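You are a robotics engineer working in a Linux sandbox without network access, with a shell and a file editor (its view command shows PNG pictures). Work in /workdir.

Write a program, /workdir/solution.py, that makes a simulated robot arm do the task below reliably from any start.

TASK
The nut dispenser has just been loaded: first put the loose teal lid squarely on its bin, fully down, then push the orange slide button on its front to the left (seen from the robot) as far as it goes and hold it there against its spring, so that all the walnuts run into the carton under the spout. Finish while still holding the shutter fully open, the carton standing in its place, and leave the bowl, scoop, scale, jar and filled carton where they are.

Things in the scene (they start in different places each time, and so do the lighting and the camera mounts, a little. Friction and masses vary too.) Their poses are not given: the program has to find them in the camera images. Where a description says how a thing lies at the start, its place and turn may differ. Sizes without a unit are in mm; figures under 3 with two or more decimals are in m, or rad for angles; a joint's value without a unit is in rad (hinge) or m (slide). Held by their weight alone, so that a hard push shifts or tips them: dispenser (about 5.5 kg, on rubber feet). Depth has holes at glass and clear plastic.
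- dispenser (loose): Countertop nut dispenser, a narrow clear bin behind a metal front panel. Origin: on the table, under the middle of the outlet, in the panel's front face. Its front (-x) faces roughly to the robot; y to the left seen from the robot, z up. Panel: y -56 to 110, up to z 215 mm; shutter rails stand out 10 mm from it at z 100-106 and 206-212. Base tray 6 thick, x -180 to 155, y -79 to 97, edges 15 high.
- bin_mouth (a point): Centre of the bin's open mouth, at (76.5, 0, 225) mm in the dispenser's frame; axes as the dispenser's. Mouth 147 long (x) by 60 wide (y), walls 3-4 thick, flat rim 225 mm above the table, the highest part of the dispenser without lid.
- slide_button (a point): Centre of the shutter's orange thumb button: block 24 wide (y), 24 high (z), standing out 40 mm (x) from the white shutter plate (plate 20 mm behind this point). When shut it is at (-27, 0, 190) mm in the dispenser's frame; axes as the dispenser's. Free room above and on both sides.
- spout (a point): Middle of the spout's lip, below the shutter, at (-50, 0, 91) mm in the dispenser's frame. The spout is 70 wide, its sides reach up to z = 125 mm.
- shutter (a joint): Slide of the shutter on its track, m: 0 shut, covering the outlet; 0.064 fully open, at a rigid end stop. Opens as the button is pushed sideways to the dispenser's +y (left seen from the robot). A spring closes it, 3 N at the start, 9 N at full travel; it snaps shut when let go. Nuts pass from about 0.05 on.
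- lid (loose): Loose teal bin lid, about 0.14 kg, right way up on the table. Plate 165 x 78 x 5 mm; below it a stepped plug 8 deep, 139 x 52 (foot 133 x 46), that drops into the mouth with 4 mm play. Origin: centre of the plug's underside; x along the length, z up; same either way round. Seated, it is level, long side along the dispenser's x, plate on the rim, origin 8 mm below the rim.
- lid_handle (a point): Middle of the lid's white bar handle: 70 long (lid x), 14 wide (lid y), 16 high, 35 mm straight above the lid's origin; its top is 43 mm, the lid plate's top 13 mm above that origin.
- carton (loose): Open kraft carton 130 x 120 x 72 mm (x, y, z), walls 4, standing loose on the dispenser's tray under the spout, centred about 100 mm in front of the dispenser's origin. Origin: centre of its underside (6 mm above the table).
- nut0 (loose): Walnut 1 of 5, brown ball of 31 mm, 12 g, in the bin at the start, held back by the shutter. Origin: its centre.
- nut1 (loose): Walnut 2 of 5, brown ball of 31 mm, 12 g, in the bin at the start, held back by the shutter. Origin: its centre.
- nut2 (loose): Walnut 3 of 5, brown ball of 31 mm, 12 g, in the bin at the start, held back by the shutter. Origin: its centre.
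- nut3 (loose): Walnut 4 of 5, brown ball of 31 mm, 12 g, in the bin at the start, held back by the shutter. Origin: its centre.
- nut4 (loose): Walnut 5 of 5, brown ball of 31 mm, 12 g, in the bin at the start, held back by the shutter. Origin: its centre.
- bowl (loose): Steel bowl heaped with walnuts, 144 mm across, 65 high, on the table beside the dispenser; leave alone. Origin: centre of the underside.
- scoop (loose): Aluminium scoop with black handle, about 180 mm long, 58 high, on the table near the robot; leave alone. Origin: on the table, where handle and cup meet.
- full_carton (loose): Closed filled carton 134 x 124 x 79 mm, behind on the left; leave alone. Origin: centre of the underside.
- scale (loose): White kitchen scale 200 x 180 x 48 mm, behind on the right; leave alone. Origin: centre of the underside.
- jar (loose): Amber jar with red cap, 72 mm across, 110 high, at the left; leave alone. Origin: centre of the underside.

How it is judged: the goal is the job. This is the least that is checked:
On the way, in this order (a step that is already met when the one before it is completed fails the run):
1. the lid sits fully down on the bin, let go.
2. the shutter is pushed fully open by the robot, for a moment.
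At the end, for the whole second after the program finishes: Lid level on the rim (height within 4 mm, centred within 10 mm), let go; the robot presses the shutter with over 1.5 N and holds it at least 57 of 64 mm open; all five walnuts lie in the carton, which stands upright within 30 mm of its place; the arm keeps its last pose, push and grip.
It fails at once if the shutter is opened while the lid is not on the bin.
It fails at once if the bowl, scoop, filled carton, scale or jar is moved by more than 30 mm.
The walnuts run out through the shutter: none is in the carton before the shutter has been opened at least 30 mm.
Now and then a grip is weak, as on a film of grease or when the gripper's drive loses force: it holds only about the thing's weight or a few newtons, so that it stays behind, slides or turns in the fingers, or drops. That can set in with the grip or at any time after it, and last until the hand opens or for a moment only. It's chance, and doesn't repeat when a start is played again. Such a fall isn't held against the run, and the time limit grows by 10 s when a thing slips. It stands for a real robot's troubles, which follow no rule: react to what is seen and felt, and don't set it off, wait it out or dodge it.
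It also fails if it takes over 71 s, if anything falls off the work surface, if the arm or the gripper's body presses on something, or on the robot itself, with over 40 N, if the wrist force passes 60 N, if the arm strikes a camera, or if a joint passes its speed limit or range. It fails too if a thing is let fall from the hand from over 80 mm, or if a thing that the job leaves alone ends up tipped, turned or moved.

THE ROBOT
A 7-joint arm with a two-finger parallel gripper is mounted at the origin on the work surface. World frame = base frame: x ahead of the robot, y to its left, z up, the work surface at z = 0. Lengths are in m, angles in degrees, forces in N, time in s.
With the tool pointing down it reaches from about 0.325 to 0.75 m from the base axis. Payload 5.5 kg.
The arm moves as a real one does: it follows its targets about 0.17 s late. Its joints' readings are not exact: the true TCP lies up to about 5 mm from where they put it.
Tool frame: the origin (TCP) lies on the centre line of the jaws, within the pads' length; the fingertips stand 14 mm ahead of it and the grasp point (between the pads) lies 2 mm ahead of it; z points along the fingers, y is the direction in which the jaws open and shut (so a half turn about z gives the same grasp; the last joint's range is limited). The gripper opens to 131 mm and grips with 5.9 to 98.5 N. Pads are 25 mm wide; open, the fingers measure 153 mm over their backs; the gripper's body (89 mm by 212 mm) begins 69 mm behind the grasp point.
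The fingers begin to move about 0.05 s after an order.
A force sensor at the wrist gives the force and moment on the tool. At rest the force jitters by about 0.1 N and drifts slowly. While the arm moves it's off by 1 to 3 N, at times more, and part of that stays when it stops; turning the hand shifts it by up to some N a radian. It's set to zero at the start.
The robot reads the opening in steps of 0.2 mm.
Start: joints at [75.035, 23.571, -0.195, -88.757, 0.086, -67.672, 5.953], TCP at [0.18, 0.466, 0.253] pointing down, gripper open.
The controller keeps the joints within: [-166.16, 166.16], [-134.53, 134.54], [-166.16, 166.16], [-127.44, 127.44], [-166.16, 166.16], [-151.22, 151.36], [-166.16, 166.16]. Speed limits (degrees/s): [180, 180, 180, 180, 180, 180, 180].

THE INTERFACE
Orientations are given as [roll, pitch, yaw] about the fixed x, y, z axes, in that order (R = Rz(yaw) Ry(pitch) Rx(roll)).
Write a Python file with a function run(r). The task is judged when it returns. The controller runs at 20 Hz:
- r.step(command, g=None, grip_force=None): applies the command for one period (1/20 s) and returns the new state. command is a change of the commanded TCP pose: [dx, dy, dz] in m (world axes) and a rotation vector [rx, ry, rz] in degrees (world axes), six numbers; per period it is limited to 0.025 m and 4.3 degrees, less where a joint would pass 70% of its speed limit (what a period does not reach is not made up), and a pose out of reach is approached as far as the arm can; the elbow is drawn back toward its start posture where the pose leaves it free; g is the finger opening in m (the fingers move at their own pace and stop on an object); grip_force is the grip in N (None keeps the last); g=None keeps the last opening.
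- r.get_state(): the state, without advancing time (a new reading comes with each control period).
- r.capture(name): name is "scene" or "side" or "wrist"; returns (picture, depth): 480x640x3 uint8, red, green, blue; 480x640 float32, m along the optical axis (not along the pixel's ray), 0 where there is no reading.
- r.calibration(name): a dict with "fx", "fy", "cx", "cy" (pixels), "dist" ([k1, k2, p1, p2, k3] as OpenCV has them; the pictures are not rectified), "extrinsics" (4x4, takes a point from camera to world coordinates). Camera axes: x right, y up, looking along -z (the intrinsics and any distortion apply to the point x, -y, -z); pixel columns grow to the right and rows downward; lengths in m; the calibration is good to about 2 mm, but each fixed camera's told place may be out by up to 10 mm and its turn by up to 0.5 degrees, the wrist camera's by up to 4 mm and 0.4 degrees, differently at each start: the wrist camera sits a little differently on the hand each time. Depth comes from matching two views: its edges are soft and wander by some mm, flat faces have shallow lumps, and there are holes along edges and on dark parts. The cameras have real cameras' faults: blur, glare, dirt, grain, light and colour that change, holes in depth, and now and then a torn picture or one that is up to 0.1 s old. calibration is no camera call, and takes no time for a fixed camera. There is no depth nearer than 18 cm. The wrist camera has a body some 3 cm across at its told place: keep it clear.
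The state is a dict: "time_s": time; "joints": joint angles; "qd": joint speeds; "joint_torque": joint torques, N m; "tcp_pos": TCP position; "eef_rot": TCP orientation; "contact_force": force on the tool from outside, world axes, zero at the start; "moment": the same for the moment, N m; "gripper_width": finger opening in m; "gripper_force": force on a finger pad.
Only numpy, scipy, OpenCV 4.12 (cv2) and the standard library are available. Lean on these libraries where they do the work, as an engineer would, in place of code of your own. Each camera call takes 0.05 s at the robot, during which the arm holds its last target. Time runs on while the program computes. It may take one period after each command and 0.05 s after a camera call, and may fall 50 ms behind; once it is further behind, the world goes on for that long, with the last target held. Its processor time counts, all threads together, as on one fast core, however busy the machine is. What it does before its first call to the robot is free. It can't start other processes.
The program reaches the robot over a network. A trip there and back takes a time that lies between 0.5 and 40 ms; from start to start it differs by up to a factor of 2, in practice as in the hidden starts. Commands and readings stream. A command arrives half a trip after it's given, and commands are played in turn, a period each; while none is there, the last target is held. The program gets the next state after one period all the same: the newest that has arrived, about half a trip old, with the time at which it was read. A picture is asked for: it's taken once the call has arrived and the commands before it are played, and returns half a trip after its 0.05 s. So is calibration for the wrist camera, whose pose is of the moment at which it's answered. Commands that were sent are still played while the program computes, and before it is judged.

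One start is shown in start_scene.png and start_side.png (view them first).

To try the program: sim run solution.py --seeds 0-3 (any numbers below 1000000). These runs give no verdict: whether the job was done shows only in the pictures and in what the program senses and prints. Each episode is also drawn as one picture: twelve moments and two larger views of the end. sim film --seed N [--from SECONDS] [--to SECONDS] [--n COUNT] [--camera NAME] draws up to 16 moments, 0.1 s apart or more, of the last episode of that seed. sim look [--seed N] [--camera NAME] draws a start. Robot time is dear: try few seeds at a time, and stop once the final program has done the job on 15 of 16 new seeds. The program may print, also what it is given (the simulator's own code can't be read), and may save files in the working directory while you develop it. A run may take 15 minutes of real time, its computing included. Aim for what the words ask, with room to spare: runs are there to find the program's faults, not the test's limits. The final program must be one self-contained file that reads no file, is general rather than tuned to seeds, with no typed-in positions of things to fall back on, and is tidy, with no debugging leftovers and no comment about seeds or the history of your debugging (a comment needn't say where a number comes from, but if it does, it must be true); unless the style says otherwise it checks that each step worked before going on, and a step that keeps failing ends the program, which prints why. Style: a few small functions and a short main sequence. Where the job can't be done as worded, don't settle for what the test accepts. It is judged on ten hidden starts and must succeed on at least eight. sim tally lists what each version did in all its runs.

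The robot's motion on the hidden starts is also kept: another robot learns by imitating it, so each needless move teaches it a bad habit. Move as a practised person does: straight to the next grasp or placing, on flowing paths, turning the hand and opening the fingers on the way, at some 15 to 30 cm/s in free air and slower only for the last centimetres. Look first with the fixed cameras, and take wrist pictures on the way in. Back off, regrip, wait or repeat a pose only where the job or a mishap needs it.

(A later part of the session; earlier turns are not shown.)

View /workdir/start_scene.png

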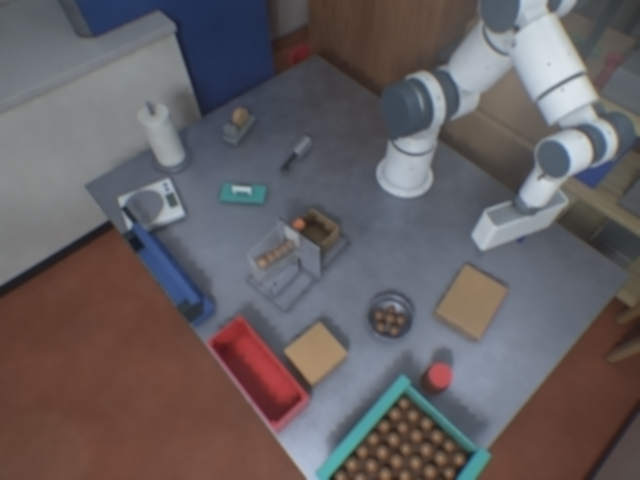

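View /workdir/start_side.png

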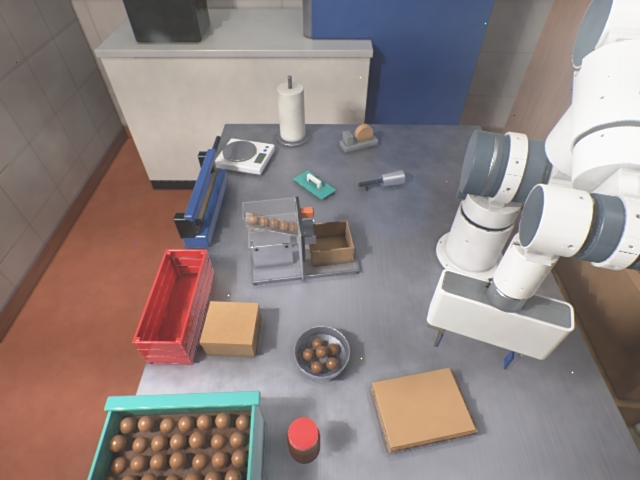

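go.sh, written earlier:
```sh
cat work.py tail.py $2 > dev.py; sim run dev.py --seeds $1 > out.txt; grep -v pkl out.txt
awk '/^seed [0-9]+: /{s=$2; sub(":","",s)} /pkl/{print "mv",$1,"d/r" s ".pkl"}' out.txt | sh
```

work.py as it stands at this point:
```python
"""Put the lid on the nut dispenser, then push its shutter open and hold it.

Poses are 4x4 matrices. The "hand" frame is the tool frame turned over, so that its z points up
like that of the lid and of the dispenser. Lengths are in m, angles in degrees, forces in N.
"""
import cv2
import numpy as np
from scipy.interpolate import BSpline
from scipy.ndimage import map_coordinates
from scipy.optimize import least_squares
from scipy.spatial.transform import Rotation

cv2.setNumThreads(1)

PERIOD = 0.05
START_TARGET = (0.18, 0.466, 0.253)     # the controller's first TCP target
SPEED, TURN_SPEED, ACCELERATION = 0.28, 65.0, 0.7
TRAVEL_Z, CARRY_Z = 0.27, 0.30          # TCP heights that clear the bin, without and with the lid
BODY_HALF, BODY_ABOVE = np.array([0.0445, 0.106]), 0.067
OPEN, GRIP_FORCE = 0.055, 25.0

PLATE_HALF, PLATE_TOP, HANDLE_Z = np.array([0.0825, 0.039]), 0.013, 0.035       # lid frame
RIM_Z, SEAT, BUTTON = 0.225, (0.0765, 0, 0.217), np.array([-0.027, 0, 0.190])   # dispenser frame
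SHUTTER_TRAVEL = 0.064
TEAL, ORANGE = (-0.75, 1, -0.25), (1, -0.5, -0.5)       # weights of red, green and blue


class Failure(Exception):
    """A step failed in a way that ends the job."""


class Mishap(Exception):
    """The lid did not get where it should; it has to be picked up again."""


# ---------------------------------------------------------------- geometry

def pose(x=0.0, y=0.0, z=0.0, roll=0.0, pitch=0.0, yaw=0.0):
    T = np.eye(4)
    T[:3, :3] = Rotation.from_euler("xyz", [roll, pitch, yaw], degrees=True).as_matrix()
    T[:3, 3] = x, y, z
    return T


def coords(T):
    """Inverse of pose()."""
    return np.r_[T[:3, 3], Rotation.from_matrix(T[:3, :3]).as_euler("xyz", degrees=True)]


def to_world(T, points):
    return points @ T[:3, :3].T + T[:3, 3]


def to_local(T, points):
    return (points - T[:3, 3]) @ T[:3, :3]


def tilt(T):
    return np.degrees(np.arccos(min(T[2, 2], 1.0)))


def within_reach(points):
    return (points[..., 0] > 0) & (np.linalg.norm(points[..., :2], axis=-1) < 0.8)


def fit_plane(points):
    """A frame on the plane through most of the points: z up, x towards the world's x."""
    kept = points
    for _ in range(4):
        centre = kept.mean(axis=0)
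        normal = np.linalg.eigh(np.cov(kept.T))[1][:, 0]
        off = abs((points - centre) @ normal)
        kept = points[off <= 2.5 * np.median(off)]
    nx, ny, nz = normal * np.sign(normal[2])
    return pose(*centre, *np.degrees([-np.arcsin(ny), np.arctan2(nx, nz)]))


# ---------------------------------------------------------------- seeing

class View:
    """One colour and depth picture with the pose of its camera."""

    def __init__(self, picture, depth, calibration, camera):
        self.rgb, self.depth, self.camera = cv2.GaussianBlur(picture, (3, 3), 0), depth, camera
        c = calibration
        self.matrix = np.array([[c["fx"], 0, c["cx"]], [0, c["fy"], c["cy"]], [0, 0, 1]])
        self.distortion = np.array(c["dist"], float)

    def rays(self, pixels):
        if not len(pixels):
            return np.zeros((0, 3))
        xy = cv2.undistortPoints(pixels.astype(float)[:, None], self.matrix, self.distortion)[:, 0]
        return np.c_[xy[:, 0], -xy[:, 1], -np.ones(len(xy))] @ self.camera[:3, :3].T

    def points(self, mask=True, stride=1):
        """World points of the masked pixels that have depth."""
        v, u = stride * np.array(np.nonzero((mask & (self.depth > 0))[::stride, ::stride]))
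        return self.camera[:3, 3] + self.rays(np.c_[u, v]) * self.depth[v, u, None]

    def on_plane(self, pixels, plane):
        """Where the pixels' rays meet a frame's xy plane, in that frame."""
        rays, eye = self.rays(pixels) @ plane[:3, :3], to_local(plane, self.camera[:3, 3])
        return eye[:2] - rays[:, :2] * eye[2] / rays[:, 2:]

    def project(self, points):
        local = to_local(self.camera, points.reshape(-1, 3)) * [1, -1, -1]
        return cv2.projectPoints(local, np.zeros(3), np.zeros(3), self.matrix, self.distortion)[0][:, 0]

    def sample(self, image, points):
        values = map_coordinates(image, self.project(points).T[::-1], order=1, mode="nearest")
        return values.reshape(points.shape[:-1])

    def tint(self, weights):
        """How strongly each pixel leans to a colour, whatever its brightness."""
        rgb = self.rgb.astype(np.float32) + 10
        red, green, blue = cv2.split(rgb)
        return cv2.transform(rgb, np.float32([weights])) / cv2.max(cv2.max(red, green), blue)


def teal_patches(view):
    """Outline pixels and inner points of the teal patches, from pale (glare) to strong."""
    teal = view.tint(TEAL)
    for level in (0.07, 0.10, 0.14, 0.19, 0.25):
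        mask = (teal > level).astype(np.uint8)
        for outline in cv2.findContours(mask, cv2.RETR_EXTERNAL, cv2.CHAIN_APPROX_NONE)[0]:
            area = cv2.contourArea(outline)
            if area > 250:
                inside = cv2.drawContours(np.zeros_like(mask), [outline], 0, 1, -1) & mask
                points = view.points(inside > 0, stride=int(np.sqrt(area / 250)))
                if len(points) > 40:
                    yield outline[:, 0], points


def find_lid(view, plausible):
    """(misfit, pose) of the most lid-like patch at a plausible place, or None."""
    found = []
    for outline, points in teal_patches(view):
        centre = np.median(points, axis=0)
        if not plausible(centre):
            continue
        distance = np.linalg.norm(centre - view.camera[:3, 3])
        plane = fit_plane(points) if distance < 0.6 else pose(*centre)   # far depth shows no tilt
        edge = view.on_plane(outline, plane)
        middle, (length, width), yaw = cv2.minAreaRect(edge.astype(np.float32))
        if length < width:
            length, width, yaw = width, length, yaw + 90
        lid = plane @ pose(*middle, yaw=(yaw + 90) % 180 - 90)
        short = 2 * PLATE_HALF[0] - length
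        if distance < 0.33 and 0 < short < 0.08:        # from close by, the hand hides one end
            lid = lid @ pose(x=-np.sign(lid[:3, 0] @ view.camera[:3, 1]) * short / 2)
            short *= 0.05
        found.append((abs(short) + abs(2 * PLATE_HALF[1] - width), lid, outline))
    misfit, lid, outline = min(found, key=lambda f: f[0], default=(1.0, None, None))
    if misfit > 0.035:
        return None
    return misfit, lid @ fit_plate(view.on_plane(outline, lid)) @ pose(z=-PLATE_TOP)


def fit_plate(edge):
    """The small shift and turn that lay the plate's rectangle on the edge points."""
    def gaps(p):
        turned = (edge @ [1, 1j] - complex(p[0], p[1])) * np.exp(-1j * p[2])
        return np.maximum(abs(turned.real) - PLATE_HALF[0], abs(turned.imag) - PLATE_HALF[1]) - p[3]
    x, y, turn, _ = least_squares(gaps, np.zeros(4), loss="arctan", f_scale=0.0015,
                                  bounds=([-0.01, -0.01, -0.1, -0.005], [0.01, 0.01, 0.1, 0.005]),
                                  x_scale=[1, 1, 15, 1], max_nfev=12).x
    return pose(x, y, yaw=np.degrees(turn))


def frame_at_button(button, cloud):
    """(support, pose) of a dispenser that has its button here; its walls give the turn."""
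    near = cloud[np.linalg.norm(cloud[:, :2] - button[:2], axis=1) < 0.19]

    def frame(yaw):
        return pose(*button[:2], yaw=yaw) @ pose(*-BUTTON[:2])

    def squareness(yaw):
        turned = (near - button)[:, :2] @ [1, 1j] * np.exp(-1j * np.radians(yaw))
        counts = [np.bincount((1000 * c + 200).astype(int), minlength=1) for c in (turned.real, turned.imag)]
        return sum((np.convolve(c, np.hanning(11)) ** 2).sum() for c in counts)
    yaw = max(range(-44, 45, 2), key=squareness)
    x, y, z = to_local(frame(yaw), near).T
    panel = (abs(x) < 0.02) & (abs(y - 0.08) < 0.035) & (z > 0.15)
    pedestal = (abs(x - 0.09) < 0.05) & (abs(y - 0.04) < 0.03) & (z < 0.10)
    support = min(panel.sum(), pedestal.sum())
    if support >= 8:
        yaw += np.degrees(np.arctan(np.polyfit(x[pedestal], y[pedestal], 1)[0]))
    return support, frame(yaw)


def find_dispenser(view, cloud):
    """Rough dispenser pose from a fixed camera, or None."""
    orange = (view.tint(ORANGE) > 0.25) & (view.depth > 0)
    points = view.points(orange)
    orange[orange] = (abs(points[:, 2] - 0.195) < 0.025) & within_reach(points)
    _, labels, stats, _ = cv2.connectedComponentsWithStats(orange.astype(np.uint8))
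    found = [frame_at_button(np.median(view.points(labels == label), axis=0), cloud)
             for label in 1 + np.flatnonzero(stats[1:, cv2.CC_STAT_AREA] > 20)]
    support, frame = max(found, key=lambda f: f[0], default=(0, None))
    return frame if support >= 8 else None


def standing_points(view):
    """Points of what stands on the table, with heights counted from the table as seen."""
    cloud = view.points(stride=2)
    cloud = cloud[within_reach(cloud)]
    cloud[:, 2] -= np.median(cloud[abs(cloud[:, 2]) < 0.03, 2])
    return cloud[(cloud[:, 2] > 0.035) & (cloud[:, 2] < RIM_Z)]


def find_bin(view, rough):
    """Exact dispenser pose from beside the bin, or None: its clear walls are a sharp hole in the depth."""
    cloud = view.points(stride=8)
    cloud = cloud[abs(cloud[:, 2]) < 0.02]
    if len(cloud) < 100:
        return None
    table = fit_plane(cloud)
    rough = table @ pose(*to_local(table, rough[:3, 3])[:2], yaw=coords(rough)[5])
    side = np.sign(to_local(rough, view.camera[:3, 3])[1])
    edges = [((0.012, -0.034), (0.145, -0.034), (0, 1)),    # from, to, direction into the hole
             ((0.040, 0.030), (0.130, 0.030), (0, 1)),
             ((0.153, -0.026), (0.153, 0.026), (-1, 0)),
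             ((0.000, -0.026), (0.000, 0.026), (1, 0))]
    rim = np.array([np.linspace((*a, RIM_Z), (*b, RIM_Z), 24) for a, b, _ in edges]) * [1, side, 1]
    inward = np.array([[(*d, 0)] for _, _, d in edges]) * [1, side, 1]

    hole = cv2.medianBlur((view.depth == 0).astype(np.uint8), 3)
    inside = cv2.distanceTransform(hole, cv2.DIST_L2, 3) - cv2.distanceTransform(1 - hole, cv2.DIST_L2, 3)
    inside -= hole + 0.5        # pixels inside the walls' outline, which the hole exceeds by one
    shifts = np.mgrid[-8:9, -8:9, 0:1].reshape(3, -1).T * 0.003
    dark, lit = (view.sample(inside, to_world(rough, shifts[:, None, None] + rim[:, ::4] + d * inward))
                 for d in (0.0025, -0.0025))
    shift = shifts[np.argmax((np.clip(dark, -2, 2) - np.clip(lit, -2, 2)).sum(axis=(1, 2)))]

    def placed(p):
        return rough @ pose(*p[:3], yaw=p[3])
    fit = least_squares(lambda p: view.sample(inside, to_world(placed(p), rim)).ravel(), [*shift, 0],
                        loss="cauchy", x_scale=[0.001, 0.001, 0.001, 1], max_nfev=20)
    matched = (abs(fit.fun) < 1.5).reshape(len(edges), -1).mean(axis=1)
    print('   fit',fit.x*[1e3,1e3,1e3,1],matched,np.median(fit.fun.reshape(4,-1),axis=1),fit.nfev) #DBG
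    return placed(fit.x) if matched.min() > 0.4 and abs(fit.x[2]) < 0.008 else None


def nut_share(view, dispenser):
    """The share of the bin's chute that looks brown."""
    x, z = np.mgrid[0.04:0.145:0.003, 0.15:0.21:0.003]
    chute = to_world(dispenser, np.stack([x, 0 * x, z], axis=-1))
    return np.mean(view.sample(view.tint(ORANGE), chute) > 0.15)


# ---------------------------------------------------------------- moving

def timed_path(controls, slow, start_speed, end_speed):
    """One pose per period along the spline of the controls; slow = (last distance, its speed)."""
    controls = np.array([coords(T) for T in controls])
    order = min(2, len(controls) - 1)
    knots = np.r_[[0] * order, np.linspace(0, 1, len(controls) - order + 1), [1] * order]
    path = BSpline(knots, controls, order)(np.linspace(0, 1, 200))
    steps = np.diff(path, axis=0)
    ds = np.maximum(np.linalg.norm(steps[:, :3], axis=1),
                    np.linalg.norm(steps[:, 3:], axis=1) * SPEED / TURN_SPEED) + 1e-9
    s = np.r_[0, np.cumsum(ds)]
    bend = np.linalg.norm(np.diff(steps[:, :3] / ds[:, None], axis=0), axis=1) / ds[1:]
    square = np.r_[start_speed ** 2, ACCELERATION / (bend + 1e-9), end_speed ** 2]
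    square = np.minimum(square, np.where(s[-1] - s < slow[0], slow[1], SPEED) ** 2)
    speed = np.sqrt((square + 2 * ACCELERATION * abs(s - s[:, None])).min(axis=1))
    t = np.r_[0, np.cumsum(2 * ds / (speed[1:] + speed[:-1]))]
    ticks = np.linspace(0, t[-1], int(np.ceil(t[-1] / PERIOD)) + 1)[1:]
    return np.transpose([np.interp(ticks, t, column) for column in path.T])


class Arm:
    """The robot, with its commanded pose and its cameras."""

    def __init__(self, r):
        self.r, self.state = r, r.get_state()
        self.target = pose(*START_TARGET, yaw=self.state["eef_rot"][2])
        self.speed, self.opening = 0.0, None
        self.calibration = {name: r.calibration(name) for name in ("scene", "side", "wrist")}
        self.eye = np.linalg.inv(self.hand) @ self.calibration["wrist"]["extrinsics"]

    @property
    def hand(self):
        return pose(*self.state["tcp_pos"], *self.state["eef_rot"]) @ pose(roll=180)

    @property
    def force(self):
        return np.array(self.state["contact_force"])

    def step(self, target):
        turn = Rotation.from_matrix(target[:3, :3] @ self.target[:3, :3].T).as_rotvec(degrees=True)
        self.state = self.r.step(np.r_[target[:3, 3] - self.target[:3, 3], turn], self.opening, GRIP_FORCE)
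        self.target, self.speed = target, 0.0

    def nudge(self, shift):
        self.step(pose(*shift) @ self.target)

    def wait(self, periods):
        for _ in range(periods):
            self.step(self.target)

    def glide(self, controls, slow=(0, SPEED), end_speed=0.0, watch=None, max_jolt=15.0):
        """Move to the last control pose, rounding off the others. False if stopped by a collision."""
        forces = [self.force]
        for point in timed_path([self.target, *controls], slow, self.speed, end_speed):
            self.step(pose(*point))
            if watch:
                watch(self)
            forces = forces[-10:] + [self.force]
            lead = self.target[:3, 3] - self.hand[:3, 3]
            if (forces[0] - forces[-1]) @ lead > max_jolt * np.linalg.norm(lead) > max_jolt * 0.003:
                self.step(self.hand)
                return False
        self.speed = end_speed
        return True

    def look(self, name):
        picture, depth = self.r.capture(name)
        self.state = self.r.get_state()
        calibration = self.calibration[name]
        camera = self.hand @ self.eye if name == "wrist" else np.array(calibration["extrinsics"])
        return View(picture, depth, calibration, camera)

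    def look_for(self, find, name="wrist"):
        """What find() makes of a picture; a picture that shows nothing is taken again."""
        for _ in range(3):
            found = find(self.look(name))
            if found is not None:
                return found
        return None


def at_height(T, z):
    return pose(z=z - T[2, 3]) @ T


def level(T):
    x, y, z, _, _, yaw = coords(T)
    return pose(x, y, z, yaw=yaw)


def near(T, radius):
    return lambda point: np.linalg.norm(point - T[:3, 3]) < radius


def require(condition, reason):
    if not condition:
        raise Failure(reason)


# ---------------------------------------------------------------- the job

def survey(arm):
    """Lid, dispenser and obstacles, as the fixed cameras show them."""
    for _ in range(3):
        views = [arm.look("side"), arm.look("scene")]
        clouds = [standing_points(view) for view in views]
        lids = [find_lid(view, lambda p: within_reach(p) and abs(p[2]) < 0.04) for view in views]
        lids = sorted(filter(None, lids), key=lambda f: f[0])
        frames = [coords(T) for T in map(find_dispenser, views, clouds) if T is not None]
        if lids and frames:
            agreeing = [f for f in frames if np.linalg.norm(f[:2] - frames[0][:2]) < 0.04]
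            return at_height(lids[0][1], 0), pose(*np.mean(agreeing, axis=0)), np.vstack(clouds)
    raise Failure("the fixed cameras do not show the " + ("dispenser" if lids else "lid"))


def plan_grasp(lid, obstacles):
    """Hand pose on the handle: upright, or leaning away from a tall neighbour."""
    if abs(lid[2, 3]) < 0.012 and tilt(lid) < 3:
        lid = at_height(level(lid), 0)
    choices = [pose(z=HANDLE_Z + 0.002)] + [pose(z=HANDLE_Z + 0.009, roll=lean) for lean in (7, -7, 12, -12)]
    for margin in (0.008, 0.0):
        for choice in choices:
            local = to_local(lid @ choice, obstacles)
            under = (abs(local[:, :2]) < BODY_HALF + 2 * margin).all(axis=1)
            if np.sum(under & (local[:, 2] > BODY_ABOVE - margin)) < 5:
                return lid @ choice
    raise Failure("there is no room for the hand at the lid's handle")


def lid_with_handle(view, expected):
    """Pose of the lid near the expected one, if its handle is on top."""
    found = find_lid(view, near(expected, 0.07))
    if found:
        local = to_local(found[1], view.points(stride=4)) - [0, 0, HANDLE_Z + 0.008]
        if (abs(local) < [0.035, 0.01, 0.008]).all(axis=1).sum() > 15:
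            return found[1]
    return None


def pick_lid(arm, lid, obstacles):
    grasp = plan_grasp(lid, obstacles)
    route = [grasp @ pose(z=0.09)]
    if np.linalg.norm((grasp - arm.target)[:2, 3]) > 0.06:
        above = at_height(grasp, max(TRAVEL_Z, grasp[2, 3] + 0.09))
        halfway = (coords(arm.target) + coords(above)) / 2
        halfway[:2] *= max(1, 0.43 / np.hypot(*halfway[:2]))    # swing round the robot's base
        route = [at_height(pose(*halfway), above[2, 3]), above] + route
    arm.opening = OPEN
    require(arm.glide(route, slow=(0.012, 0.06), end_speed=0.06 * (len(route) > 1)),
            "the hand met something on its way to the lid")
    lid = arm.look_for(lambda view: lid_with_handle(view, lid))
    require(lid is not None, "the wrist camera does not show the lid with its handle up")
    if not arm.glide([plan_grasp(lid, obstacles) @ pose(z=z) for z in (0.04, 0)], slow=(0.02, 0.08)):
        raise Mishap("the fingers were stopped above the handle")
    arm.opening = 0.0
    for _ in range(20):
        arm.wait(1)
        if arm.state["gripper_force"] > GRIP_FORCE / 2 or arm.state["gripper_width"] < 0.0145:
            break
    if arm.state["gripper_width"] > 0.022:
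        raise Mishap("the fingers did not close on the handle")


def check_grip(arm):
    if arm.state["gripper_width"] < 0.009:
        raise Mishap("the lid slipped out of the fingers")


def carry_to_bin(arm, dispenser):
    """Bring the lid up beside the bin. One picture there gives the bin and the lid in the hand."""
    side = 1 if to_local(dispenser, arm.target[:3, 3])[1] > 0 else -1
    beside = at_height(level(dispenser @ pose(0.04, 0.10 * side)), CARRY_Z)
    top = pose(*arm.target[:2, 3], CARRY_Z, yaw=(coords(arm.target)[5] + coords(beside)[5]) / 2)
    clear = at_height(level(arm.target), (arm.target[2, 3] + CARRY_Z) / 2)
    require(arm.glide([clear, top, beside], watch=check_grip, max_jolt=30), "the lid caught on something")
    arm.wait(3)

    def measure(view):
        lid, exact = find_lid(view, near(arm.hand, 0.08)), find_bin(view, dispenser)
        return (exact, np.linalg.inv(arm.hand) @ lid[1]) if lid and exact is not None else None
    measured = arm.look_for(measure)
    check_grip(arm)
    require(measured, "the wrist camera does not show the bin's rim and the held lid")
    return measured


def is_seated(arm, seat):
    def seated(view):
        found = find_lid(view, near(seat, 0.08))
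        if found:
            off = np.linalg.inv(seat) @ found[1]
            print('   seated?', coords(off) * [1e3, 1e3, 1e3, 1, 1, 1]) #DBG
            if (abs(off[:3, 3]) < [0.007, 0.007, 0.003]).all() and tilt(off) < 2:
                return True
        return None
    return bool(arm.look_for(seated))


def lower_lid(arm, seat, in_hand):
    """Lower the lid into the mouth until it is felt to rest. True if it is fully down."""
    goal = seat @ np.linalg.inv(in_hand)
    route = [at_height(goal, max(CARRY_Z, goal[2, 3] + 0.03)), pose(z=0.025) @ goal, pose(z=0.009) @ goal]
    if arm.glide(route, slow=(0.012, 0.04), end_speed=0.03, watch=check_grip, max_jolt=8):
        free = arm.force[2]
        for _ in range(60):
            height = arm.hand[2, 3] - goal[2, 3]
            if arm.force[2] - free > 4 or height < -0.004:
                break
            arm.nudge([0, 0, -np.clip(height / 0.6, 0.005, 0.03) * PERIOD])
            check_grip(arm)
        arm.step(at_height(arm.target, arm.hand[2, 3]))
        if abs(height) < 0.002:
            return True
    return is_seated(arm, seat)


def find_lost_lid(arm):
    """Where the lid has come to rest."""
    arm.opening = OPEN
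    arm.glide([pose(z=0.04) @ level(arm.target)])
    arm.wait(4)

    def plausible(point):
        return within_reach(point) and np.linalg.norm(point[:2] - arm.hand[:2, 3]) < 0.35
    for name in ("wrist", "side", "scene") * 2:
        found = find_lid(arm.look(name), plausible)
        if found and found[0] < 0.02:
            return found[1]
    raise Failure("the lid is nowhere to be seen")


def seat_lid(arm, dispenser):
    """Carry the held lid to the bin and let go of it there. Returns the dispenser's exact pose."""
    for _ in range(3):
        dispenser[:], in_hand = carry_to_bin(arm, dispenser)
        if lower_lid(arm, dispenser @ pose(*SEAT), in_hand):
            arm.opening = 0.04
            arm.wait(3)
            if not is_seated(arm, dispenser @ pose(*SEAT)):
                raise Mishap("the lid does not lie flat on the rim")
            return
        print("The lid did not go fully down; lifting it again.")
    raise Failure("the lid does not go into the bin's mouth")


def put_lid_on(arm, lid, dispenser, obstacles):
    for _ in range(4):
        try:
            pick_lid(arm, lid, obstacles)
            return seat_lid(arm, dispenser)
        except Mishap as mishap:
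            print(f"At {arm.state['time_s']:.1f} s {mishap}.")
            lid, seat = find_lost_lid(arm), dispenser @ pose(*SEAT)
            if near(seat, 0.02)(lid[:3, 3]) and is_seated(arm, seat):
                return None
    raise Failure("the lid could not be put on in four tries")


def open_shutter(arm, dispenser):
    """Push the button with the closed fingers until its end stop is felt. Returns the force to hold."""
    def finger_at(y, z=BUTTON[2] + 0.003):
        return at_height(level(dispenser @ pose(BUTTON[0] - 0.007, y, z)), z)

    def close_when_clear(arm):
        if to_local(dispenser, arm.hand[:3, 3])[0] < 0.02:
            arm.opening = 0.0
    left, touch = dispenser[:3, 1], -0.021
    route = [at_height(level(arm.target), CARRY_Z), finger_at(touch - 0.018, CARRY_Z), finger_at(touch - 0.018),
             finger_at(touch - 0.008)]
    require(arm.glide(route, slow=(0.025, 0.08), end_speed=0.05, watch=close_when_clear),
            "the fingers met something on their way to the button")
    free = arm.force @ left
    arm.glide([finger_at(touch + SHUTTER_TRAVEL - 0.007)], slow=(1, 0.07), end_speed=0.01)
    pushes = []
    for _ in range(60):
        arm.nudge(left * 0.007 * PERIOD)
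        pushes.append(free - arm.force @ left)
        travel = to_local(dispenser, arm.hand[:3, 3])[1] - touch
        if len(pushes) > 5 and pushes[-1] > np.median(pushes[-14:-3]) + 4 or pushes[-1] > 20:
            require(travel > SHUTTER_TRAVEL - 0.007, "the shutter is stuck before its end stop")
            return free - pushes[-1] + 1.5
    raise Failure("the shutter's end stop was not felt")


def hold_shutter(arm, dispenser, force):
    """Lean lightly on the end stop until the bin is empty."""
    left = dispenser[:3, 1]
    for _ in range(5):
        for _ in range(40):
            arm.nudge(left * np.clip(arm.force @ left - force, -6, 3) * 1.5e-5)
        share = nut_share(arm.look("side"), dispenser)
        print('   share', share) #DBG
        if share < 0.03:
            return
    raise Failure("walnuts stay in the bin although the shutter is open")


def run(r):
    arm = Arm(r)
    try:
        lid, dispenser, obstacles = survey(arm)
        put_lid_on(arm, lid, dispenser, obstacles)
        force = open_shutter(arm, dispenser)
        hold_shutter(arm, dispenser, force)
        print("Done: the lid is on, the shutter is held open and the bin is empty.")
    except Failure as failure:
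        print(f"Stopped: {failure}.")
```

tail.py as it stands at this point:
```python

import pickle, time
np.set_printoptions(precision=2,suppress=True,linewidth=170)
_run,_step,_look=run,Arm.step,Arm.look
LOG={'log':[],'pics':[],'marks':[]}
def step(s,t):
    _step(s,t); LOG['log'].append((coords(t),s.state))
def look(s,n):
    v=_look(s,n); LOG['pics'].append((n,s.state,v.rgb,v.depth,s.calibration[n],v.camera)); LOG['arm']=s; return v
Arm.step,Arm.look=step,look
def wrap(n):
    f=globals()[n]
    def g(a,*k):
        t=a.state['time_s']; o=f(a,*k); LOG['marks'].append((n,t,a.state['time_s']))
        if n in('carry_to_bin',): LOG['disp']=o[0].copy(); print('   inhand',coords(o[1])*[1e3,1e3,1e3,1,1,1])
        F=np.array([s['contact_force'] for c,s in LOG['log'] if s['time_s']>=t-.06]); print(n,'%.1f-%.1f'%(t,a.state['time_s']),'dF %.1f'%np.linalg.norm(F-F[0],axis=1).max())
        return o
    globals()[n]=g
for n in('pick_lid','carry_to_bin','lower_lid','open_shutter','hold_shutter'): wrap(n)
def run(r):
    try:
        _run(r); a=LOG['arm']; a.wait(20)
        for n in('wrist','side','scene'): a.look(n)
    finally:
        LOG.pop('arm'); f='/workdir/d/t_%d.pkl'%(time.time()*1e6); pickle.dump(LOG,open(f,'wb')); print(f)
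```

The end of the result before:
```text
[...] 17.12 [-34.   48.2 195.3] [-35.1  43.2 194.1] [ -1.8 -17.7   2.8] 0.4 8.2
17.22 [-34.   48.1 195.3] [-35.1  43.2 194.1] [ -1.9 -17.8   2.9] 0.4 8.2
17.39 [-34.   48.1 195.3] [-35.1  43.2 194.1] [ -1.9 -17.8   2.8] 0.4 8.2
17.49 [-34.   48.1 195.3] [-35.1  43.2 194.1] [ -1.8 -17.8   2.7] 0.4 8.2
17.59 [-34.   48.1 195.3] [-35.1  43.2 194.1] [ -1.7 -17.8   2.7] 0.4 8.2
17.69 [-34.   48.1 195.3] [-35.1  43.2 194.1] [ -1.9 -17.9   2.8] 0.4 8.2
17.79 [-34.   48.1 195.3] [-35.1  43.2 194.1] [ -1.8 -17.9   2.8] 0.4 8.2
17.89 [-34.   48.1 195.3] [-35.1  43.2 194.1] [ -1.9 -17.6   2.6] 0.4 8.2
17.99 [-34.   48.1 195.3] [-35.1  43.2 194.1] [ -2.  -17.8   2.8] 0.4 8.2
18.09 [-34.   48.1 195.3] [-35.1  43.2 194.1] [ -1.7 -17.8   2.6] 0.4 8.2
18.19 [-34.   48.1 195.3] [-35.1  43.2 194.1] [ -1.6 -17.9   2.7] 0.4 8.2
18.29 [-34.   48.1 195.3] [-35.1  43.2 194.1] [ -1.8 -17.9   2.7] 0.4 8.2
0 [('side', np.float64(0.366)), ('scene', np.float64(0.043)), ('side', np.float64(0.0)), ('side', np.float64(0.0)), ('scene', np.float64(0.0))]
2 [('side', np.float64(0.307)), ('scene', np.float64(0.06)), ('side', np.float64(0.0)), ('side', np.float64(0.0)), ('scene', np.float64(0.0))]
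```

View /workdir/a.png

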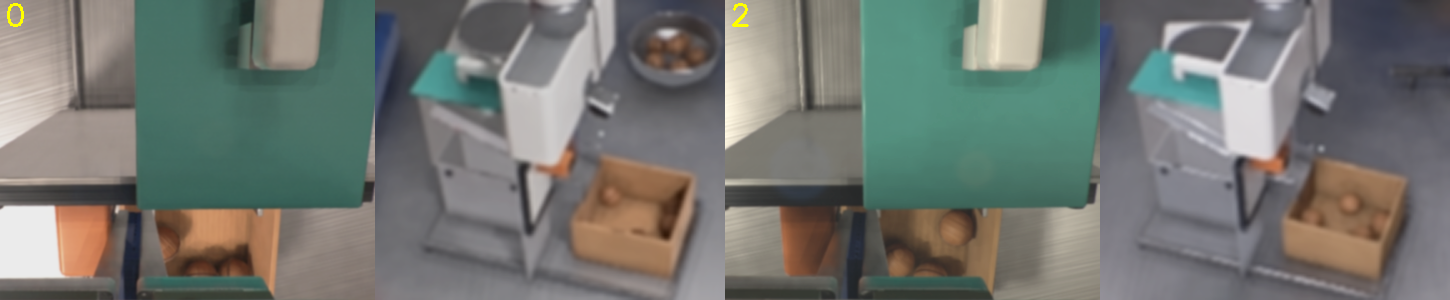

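```bash
cd /workdir; python3 - <<'E'
s=open('work.py').read()
s=s.replace("    for _ in range(20):\n        arm.wait(1)\n","    for _ in range(15):\n        arm.nudge([0, 0, 0.0003])       # keeps the settling arm from pressing the lid down\n")
a=s.index("def seat_lid"); 
s=s[:a]+'''def seat_lid(arm, dispenser):
    """Carry the held lid to the bin and let go of it there. Returns the dispenser's exact pose."""
    for _ in range(3):
        dispenser, in_hand = carry_to_bin(arm, dispenser)
        seat = dispenser @ pose(*SEAT)
        try:
            if not lower_lid(arm, seat, in_hand):
                print("The lid did not go fully down; lifting it again.")
                continue
        except Mishap as mishap:
            print(f"Over the bin, {mishap}.")
        arm.opening = 0.04
        arm.wait(3)
        if not is_seated(arm, seat):
            raise Mishap("the lid does not lie flat on the rim")
        return dispenser
    raise Failure("the lid does not go into the bin's mouth")


def put_lid_on(arm, lid, dispenser, obstacles):
    for attempt in range(4):
        try:
            pick_lid(arm, find_lost_lid(arm) if attempt else lid, obstacles)
            return seat_lid(arm, dispenser)
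        except Mishap as mishap:
            print(f"At {arm.state['time_s']:.1f} s {mishap}.")
    raise Failure("the lid could not be put on in four tries")


def reach_button(arm, dispenser):
    """Bring the fingers, closing on the way, down on the right of the button."""
    def beside(gap, z):
        return at_height(level(dispenser @ pose(BUTTON[0] - 0.007, BUTTON_TOUCH - gap, z)), z)

    def close_past_handle(arm):
        if to_local(dispenser, arm.hand[:3, 3])[0] < 0.025:
            arm.opening = 0.0
    push_z = BUTTON[2] + 0.003
    route = [at_height(level(arm.target), CARRY_Z), beside(0.018, CARRY_Z),
             beside(0.018, push_z), beside(0.008, push_z)]
    require(arm.glide(route, slow=(0.025, 0.08), end_speed=0.05, watch=close_past_handle),
            "the fingers met something on their way to the button")


def push_shutter(arm, dispenser):
    """Push the button to the left until the force rises beyond the spring's: the end stop."""
    left = dispenser[:3, 1]
    free, beyond_spring = arm.force, []
    for _ in range(100):
        travel = to_local(dispenser, arm.hand[:3, 3])[1] - BUTTON_TOUCH
        push = (free - arm.force) @ left
        beyond_spring.append(push - SPRING_RATE * travel)
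        if travel > SHUTTER_TRAVEL - 0.007 and beyond_spring[-1] > np.median(beyond_spring[-20:]) + 3:
            print('   stop at %.1f mm, %.1f N' % (travel * 1e3, push)) #DBG
            return
        require(push < 20, "the shutter is stuck before its end stop")
        require(travel < SHUTTER_TRAVEL + 0.012, "the fingers missed the button")
        arm.nudge(left * np.clip((SHUTTER_TRAVEL - travel) / 0.5, 0.008, 0.07) * PERIOD)
    raise Failure("the shutter's end stop was not felt")


def hold_shutter(arm, dispenser):
    """Lean on the end stop until the bin is empty, yielding if the force keeps building up."""
    left, at_stop = dispenser[:3, 1], arm.force
    for _ in range(5):
        for _ in range(35):
            arm.nudge(-left * 0.0001 * ((at_stop - arm.force) @ left > 5))
        if nut_share(arm.look("side"), dispenser) < 0.08:
            return
    raise Failure("walnuts stay in the bin although the shutter is open")


def run(r):
    arm = Arm(r)
    try:
        lid, dispenser, obstacles = survey(arm)
        dispenser = put_lid_on(arm, lid, dispenser, obstacles)
        reach_button(arm, dispenser)
        push_shutter(arm, dispenser)
        hold_shutter(arm, dispenser)
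        print("Done: the lid is on, the shutter is held open and the bin looks empty.")
    except Failure as failure:
        print(f"Stopped: {failure}.")
'''
s=s.replace("SHUTTER_TRAVEL = 0.064\n","SHUTTER_TRAVEL, SPRING_RATE = 0.064, 6 / 0.064\nBUTTON_TOUCH = -0.021                   # the TCP's y when the closed fingers meet the shut button\n")
open('work.py','w').write(s)
E
sed -i "s/'open_shutter'/'reach_button','push_shutter'/" tail.py
cat > v.py <<'E'
from work import *
import pickle
o=pickle.load(open('d/r0.pkl','rb')); D=o['disp']; v=View(*o['pics'][3][2:]); P=to_local(D,v.points(v.tint(ORANGE)>.2)); P=P[abs(P[:,1])<.004]
for x in np.arange(.01,.15,.007): 
    q=P[abs(P[:,0]-x)<.002]; print(round(x,3),len(q) and q[:,2].max().round(3),end='; ')
E
python3 v.py; sh go.sh 1,18; sim film --seed 1 --from 2.5 --to 5 --n 6 --camera side
```

```text
0.01 0.153; 0.017 0.152; 0.024 0.151; 0.031 0.161; 0.038 0.165; 0.045 0.164; 0.052 0.162; 0.059 0.174; 0.066 0.177; 0.073 0.177; 0.08 0.173; 0.087 0.185; 0.094 0.188; 0.101 0.188; 0.108 0.186; 0.115 0.197; 0.122 0.201; 0.129 0.201; 0.136 0.198; 0.143 0; seed 1: ran (16.27 s, 0.11 s of it while the program computed)
  peaks (forces smoothed over 0.04 s; joint_speed as a share of its limit): {'wrist_N': 19.87, 'joint_speed': 0.3}
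  printed:
    pick_lid 0.1-3.8 dF 11.5
       fit [-1.72 -4.12  0.33 -0.92] [1. 1. 1. 1.] [ 0.06 -0.08 -0.   -0.13] 17
       inhand [ -0.86  -1.72 -44.66  -5.69   0.06   0.46]
    carry_to_bin 3.8-6.3 dF 14.3
    lower_lid 6.3-8.7 dF 8.4
       seated? [0.77 0.97 0.88 0.19 0.29 0.04]
    reach_button 8.9-10.4 dF 2.3
       stop at 61.2 mm, 13.2 N
    push_shutter 10.4-11.9 dF 13.5
    hold_shutter 11.9-13.8 dF 12.1
    Done: the lid is on, the shutter is held open and the bin looks empty.
seed 18: ran (21.92 s, 0.1 s of it while the program computed)
  peaks (forces smoothed over 0.04 s; joint_speed as a share of its limit): {'wrist_N': 19.89, 'joint_speed': 0.23}
  printed:
    pick_lid 0.1-3.5 dF 6.1
    At 3.9 s the lid slipped out of the fingers.
    pick_lid 4.7-6.2 dF 8.1
    At 6.7 s the lid slipped out of the fingers.
    pick_lid 7.5-9.1 dF 1.3
       fit [ -0.18 -18.4   -1.82  -0.41] [1. 1. 1. 1.] [ 0.16 -0.18 -0.14 -0.04] 19
       inhand [ -0.38  -0.71 -36.    -0.1    0.07  -0.05]
    carry_to_bin 9.1-11.9 dF 3.8
    lower_lid 11.9-14.0 dF 12.6
       seated? [ 0.87  0.81  2.53  0.11 -0.03 -0.44]
    reach_button 14.2-15.8 dF 2.7
       stop at 63.4 mm, 13.1 N
    push_shutter 15.8-17.6 dF 13.9
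    hold_shutter 17.6-19.4 dF 7.0
    Done: the lid is on, the shutter is held open and the bin looks empty.
seed 1 drawn, picture: /workdir/pics/film_30_1.png
seed 18 drawn, picture: /workdir/pics/film_30_18.png
2 run
picture: /workdir/pics/part_0_1.png
```

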